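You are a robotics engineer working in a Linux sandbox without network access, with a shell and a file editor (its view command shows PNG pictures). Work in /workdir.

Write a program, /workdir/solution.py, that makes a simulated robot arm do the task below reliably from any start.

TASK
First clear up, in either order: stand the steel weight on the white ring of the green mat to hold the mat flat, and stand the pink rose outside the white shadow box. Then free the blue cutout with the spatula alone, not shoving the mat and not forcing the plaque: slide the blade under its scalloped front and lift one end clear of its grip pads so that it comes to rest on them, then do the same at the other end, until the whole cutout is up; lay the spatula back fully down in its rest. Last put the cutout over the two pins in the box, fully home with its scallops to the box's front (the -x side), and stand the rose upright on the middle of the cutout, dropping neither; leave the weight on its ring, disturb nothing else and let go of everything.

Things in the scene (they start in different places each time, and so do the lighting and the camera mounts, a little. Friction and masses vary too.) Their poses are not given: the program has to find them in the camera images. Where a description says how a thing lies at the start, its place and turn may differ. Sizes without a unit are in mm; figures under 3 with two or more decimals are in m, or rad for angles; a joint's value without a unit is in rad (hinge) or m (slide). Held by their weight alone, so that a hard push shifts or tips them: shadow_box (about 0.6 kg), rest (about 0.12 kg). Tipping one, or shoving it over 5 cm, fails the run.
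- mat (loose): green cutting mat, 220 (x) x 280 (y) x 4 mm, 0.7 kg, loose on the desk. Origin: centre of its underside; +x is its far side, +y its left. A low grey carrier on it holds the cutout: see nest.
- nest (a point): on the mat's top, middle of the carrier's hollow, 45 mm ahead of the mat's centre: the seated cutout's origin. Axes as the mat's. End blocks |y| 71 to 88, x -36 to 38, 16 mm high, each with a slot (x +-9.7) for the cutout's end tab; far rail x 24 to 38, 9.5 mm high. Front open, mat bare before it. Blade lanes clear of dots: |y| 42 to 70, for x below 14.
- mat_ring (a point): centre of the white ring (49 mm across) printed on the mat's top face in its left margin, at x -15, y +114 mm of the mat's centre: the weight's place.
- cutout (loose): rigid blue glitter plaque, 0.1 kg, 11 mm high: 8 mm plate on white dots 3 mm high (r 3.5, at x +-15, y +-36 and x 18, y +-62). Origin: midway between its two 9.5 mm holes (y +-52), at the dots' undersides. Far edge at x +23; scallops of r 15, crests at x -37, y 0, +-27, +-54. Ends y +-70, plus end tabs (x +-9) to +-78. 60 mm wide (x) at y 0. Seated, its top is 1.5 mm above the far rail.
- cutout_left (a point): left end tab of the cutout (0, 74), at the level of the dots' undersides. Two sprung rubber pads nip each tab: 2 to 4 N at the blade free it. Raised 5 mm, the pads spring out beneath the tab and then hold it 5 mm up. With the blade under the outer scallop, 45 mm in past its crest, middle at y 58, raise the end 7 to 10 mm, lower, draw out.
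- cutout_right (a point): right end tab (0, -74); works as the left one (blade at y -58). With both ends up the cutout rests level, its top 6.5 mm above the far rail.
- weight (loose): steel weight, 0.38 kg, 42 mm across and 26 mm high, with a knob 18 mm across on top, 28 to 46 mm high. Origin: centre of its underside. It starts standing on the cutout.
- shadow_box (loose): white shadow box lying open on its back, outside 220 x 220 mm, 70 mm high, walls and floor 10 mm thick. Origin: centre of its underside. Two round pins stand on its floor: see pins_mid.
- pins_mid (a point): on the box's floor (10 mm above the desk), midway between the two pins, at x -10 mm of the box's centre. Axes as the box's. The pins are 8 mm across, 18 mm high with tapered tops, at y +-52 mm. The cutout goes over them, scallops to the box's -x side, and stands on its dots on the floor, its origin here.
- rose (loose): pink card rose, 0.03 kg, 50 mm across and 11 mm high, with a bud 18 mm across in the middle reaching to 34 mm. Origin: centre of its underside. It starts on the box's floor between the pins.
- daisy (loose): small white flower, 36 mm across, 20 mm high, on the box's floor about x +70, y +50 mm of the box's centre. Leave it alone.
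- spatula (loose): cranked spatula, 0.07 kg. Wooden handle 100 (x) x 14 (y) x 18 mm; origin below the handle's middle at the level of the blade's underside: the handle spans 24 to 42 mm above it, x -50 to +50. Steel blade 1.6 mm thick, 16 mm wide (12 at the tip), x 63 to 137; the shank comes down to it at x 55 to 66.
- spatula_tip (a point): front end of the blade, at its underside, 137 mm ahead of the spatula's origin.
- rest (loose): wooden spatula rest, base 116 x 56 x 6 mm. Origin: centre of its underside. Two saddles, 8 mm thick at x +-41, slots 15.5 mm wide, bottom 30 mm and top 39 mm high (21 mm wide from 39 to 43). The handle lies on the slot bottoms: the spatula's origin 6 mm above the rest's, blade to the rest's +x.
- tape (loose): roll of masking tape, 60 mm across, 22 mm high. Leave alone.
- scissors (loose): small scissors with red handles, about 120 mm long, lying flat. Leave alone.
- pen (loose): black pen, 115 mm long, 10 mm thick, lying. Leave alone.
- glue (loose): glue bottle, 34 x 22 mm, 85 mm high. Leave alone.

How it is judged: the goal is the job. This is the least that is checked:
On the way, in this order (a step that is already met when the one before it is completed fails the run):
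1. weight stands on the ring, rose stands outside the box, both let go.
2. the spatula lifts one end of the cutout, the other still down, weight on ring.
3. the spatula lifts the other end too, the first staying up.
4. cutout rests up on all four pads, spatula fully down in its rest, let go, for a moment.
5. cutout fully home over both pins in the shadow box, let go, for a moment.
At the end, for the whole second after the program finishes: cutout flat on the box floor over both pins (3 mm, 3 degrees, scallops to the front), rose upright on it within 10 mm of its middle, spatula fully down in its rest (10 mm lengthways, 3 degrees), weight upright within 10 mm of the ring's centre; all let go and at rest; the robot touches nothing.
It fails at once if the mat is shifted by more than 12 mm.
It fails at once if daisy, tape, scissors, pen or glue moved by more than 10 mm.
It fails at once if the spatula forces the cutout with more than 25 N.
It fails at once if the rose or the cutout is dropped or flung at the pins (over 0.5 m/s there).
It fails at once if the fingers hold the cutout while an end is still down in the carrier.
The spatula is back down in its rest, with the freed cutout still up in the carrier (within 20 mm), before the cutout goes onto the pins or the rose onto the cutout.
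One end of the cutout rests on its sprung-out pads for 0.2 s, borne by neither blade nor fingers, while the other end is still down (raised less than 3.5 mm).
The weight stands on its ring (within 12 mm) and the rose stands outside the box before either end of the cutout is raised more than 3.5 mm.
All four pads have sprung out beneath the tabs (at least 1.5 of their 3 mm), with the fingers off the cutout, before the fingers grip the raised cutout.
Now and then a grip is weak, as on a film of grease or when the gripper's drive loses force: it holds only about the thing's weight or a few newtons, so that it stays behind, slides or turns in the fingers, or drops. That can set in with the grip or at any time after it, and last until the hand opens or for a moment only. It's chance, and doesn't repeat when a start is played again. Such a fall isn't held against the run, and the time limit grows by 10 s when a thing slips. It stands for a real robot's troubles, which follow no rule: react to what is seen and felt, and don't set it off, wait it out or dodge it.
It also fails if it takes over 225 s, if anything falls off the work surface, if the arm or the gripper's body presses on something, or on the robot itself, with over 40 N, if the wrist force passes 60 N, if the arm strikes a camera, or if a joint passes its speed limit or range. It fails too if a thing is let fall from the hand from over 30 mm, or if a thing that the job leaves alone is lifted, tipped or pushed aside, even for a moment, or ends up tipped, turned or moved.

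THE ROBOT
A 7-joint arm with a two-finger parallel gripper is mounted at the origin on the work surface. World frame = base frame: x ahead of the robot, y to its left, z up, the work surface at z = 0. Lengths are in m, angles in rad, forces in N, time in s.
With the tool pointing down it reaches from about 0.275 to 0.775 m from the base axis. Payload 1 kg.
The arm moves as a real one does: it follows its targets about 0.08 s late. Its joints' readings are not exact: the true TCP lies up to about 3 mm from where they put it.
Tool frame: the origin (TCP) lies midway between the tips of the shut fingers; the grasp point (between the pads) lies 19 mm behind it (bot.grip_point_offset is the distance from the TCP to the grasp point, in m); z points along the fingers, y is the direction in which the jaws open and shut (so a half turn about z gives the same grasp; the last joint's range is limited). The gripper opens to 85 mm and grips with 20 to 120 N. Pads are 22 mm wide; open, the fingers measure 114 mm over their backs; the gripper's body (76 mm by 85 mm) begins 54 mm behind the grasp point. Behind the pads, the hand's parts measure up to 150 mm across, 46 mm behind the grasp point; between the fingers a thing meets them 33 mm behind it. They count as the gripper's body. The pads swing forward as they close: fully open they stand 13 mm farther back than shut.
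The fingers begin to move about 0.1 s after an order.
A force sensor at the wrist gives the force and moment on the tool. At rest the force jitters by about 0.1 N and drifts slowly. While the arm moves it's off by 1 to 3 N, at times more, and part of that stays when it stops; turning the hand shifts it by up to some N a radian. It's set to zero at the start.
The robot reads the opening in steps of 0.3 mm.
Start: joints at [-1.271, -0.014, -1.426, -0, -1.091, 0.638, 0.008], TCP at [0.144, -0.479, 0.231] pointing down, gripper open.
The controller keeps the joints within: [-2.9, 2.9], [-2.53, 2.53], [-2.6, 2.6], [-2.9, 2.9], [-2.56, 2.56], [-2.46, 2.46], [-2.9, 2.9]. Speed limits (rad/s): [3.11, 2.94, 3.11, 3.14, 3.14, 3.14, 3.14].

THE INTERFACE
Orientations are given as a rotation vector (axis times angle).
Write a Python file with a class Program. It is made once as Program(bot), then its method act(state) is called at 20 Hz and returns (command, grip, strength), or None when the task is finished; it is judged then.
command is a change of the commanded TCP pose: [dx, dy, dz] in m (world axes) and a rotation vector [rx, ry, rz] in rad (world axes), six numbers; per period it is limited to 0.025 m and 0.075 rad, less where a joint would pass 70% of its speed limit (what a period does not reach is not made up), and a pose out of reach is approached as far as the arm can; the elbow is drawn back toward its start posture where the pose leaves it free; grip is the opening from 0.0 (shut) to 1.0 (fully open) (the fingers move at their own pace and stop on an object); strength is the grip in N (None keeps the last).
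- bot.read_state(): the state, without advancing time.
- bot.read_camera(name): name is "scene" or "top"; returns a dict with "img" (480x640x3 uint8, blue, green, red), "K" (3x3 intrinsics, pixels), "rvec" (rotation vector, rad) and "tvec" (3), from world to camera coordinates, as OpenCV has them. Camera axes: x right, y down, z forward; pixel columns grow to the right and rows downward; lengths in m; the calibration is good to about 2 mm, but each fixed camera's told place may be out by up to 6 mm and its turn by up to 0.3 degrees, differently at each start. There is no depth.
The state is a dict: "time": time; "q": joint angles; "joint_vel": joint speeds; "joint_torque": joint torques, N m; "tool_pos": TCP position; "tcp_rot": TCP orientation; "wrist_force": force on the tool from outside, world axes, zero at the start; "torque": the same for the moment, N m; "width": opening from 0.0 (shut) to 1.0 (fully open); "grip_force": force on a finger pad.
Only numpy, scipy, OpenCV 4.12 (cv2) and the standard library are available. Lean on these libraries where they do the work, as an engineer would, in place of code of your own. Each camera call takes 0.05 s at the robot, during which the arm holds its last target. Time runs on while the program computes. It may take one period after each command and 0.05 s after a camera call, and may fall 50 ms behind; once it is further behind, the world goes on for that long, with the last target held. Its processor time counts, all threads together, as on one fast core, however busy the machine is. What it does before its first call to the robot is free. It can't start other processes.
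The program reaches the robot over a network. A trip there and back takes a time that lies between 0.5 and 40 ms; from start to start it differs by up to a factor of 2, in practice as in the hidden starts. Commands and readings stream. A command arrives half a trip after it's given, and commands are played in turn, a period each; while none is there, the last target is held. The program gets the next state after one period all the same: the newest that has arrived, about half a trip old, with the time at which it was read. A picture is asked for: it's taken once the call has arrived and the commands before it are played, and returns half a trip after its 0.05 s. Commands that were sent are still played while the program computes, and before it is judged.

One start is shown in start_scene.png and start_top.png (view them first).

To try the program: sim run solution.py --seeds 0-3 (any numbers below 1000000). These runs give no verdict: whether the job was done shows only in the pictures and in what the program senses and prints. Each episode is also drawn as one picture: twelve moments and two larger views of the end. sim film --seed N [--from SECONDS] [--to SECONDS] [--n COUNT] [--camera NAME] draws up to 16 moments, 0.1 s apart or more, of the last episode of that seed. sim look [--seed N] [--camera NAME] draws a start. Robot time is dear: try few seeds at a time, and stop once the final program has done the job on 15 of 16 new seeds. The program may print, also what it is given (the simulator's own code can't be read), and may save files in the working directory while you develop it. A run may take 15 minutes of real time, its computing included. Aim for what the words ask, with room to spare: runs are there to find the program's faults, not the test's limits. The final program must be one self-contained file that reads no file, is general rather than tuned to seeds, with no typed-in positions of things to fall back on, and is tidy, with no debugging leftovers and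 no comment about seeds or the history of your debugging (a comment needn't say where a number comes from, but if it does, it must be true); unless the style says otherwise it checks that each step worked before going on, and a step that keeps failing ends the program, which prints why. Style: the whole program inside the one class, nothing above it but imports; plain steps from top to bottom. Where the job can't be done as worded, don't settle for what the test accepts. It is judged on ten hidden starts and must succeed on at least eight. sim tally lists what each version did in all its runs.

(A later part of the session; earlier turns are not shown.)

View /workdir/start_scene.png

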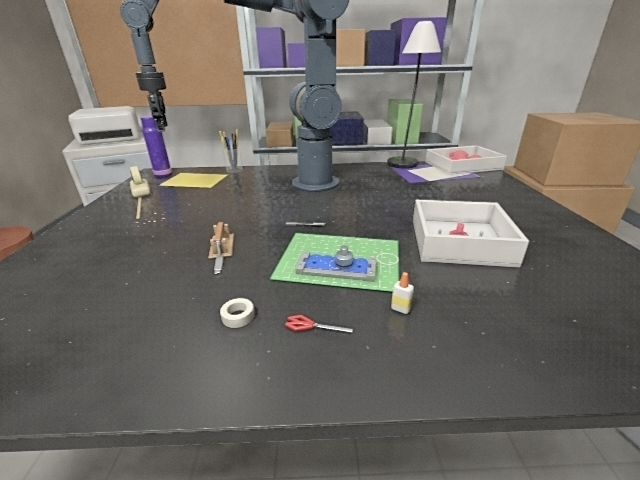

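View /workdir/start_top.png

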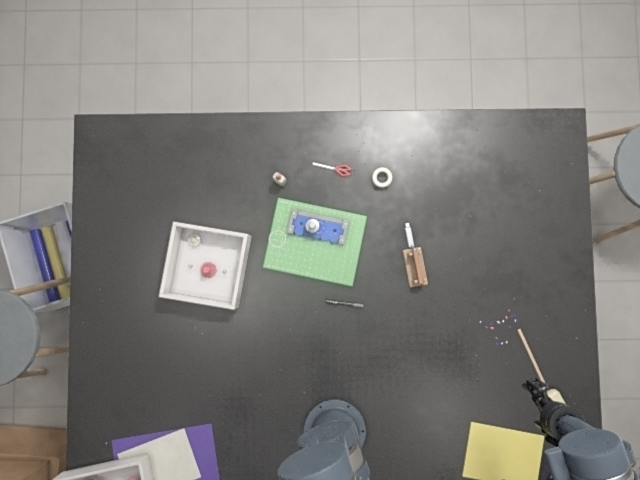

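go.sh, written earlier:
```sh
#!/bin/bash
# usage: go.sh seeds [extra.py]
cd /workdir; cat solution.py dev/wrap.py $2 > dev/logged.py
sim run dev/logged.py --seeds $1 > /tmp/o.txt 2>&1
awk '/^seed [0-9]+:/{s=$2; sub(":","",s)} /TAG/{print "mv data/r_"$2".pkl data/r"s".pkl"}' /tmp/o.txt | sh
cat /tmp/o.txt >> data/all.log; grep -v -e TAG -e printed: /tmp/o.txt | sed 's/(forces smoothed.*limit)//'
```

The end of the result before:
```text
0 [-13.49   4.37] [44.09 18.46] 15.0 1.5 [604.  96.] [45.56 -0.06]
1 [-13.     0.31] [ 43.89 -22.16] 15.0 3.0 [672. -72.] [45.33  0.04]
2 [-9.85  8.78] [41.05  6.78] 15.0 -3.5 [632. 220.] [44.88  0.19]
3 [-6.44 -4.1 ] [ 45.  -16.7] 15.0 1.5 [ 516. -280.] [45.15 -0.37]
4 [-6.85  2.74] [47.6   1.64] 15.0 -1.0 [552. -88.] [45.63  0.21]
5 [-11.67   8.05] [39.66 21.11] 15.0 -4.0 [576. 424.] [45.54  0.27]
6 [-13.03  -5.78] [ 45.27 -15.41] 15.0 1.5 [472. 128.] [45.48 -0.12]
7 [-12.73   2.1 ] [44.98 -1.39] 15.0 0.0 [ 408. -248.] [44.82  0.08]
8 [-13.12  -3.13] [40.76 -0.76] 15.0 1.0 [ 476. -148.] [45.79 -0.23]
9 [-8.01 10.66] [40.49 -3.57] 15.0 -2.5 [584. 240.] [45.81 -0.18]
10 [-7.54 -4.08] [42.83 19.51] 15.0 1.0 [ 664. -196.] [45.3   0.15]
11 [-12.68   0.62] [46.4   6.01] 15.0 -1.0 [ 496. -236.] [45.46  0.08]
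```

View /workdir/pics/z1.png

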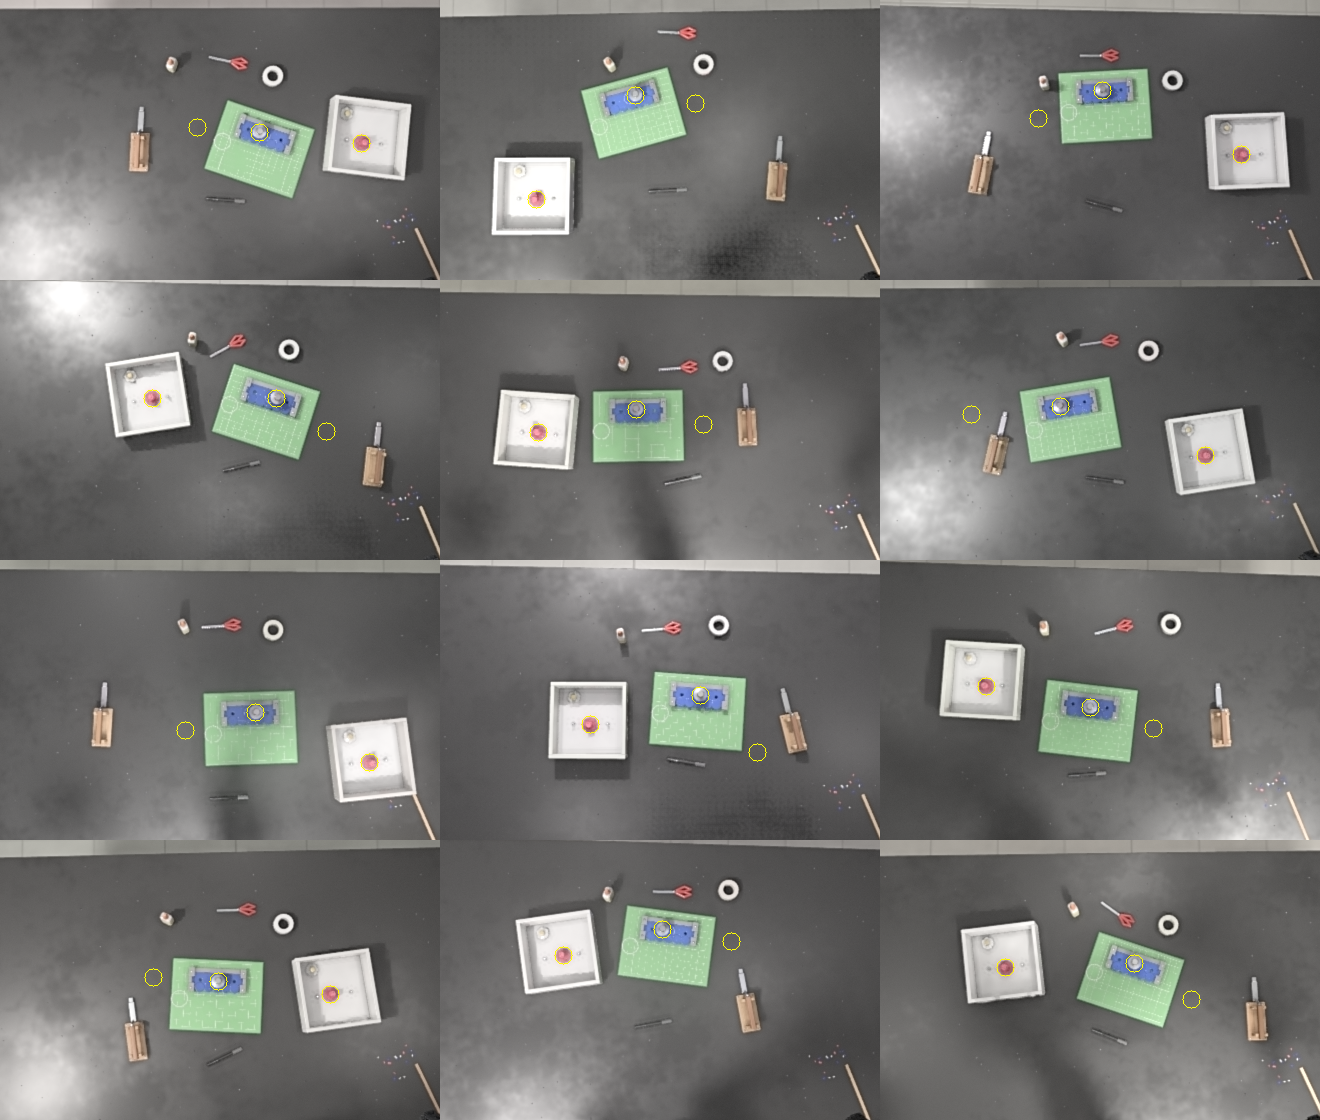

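```bash
cd /workdir; time dev/go.sh 5-7
```

```text
seed 5: ran (139.53 s, 0.92 s of it while the program computed)
  peaks : {'wrist_N': 15.03, 'joint_speed': 0.49}
    14.2 cal [ 438.97 -286.98] [-1.69  2.89] 0j
    25.7 touch [ 0.29 -0.06  2.24] [-0.62  0.14  3.82]
    36.0 cal [576.92 423.69] [0.9  0.22] (-0.0029-0.0041j)
    36.0 weight [591.99 146.69] [556.   119.53   0.16] [ 453.11 -295.62    0.14] [450.17 347.9   -0.22]
    44.6 touch [ 0.24 -0.57  1.48] [-0.69 -0.55  5.16]
    47.6 weight off [-0.42 -0.84]
    47.6 spatula [12.5  0. ]
    58.5 touch [ 0.45 -0.48  1.4 ] [-0.17  0.01  1.59]
    66.8 load 0.99
    71.1 touch [ 0.45 -0.48 -0.02] [-0.51 -0.03  1.56]
    74.8 touch [ 0.48 -0.62  1.26] [-0.38  0.14  1.87]
    83.1 load 0.91
    87.3 touch [ 0.32 -0.53  0.28] [ 0.15 -0.05  1.07]
    91.9 rest [16.41 -0.49] 9.02 -9.32 9.05
    96.6 rest [16.37 -1.23] 0.25 1.87 -0.71
    100.1 rest moved [-2.01 -1.1   0.  ] 1.5
    100.1 cutout [45.1  -0.02] 0.27
    105.0 touch [ 0.25 -0.55  2.18] [-0.44  1.12  3.56]
    118.6 pins [ 0.3  -0.49  3.85] [-1.08  0.71  7.12  0.14  0.3  -0.01]
    121.9 mounted [-9.94 -0.67] -0.23 box moved [ 0.02 -0.2   0.  ]
    134.7 touch [ 0.29 -0.53  0.18] [-0.33  0.98  4.56]
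    137.8 rose off [ 0.23 -0.12]
    Done after 138 s.
seed 6: ran (137.41 s, 0.87 s of it while the program computed)
  peaks : {'wrist_N': 17.81, 'joint_speed': 0.42}
    14.6 cal [ 382.26 -431.72] [-0.28 -4.5 ] 0j
    26.3 touch [ 0.27 -0.54  0.89] [-0.5  -0.21  1.44]
    35.5 cal [472.05 127.46] [-2.08 -2.9 ] (0.0022+0.0035j)
    35.5 weight [528.63 -80.95] [482.82 -67.23   0.04] [ 395.04 -419.51    0.11] [479.55 383.28  -0.03]
    44.3 touch [ 0.21 -0.46  1.3 ] [-1.36  0.14  6.29]
    46.9 weight off [-0.02 -1.72]
    46.9 spatula [17. -0.]
    59.2 touch [ 0.48 -0.56  0.59] [-0.35 -0.22  1.9 ]
    67.4 load 0.89
    71.7 touch [ 0.47 -0.55  0.16] [0.02 0.11 1.95]
    75.5 touch [ 0.43 -0.63  0.79] [-0.48 -0.03  1.58]
    83.7 load 0.99
    88.0 touch [ 0.35 -0.72  0.12] [-0.38  0.03  1.65]
    95.5 rest [16.  -0.3] 0.22 8.88 -6.98
    99.2 rest moved [-1.34 -1.93  0.  ] 0.5
    99.2 cutout [44.52 -0.44] -0.03
    104.6 touch [ 0.24 -0.72  1.81] [-0.48  0.13  3.45]
    117.8 pins [ 0.29 -0.49  3.97] [-0.83  1.13  6.07  0.17  0.19 -0.01]
    121.5 mounted [-9.59  0.22] -0.03 box moved [ 0.05 -0.04 -0.  ]
    132.0 touch [ 0.23 -0.57  1.72] [-0.57  0.85  5.32]
    135.6 rose off [0.06 0.15]
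    Done after 136 s.
seed 7: ran (172.64 s, 0.88 s of it while the program computed)
  peaks : {'wrist_N': 18.76, 'joint_speed': 0.47}
    16.5 cal [477.2  257.57] [-0.62 -2.52] 0j
    27.2 touch [ 0.3  -0.57  1.08] [-0.64  0.88  6.6 ]
    36.6 cal [ 407.86 -248.56] [ 1.74 -2.16] (-0.0013+0.0043j)
    36.6 weight [573.1  -67.64] [528.21 -64.09  -0.05] [490.38 258.67   0.02] [ 469.99 -353.81    0.24]
    45.4 touch [ 0.21 -0.56  1.42] [-1.29 -0.11  5.31]
    48.1 weight off [-0.42 -1.69]
    48.1 spatula [16. -0.]
    59.6 touch [ 0.38 -0.42  1.74] [-0.1  -0.07  1.66]
    67.9 load 0.95
    72.2 touch [ 0.39 -0.54 -0.07] [-0.13 -0.19  1.6 ]
    75.8 touch [ 0.45 -0.54  1.47] [-0.41 -0.1   1.94]
    84.1 load 1.13
    88.4 touch [ 0.37 -0.62  0.13] [-0.19 -0.18  1.58]
    92.9 rest [16.18 -0.67] 8.81 -81.82 5.23
    95.8 rest [16.41 -0.95] 9.03 -21.74 -7.81
    98.9 rest [16.08 -0.55] 8.59 -60.12 10.78
    101.8 rest [16.43 -0.86] 9.05 -8.39 -18.13
    104.8 rest [16.17 -0.33] 8.78 -67.58 4.31
    107.8 rest [16.48 -0.65] 9.04 -25.19 -13.8
    110.8 rest [15.94 -0.38] 8.79 -33.74 10.72
    At 112 s, trying to free the cutout: the handle does not go into its slots.
    118.5 spatula [15. -0.]
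    127.8 rest [16.22 -0.57] 8.85 -27.56 -2.97
    132.6 rest [16.22  0.21] 0.24 -1.11 -4.47
    136.1 rest moved [-0.66  0.07 -0.01] 1.5
    136.1 cutout [44.16 -0.32] 0.12
    141.2 touch [ 0.25 -0.54  2.03] [-0.52  0.12  3.41]
    154.2 pins [ 0.16 -0.41  3.91] [-1.32 -0.7   6.59 -0.12  0.12 -0.01]
    157.4 mounted [-10.56  -0.56] -0.06 box moved [-0.04  0.   -0.  ]
    167.9 touch [ 0.18 -0.41  1.36] [-0.57  0.02  1.93]
    170.9 rose off [-0.25  0.08]
    Done after 171 s.
seed 5 drawn, picture: /workdir/pics/film_19_5.png
seed 6 drawn, picture: /workdir/pics/film_19_6.png
seed 7 drawn, picture: /workdir/pics/film_19_7.png
3 run

real	7m33.101s
user	0m0.116s
sys	0m0.047s
```

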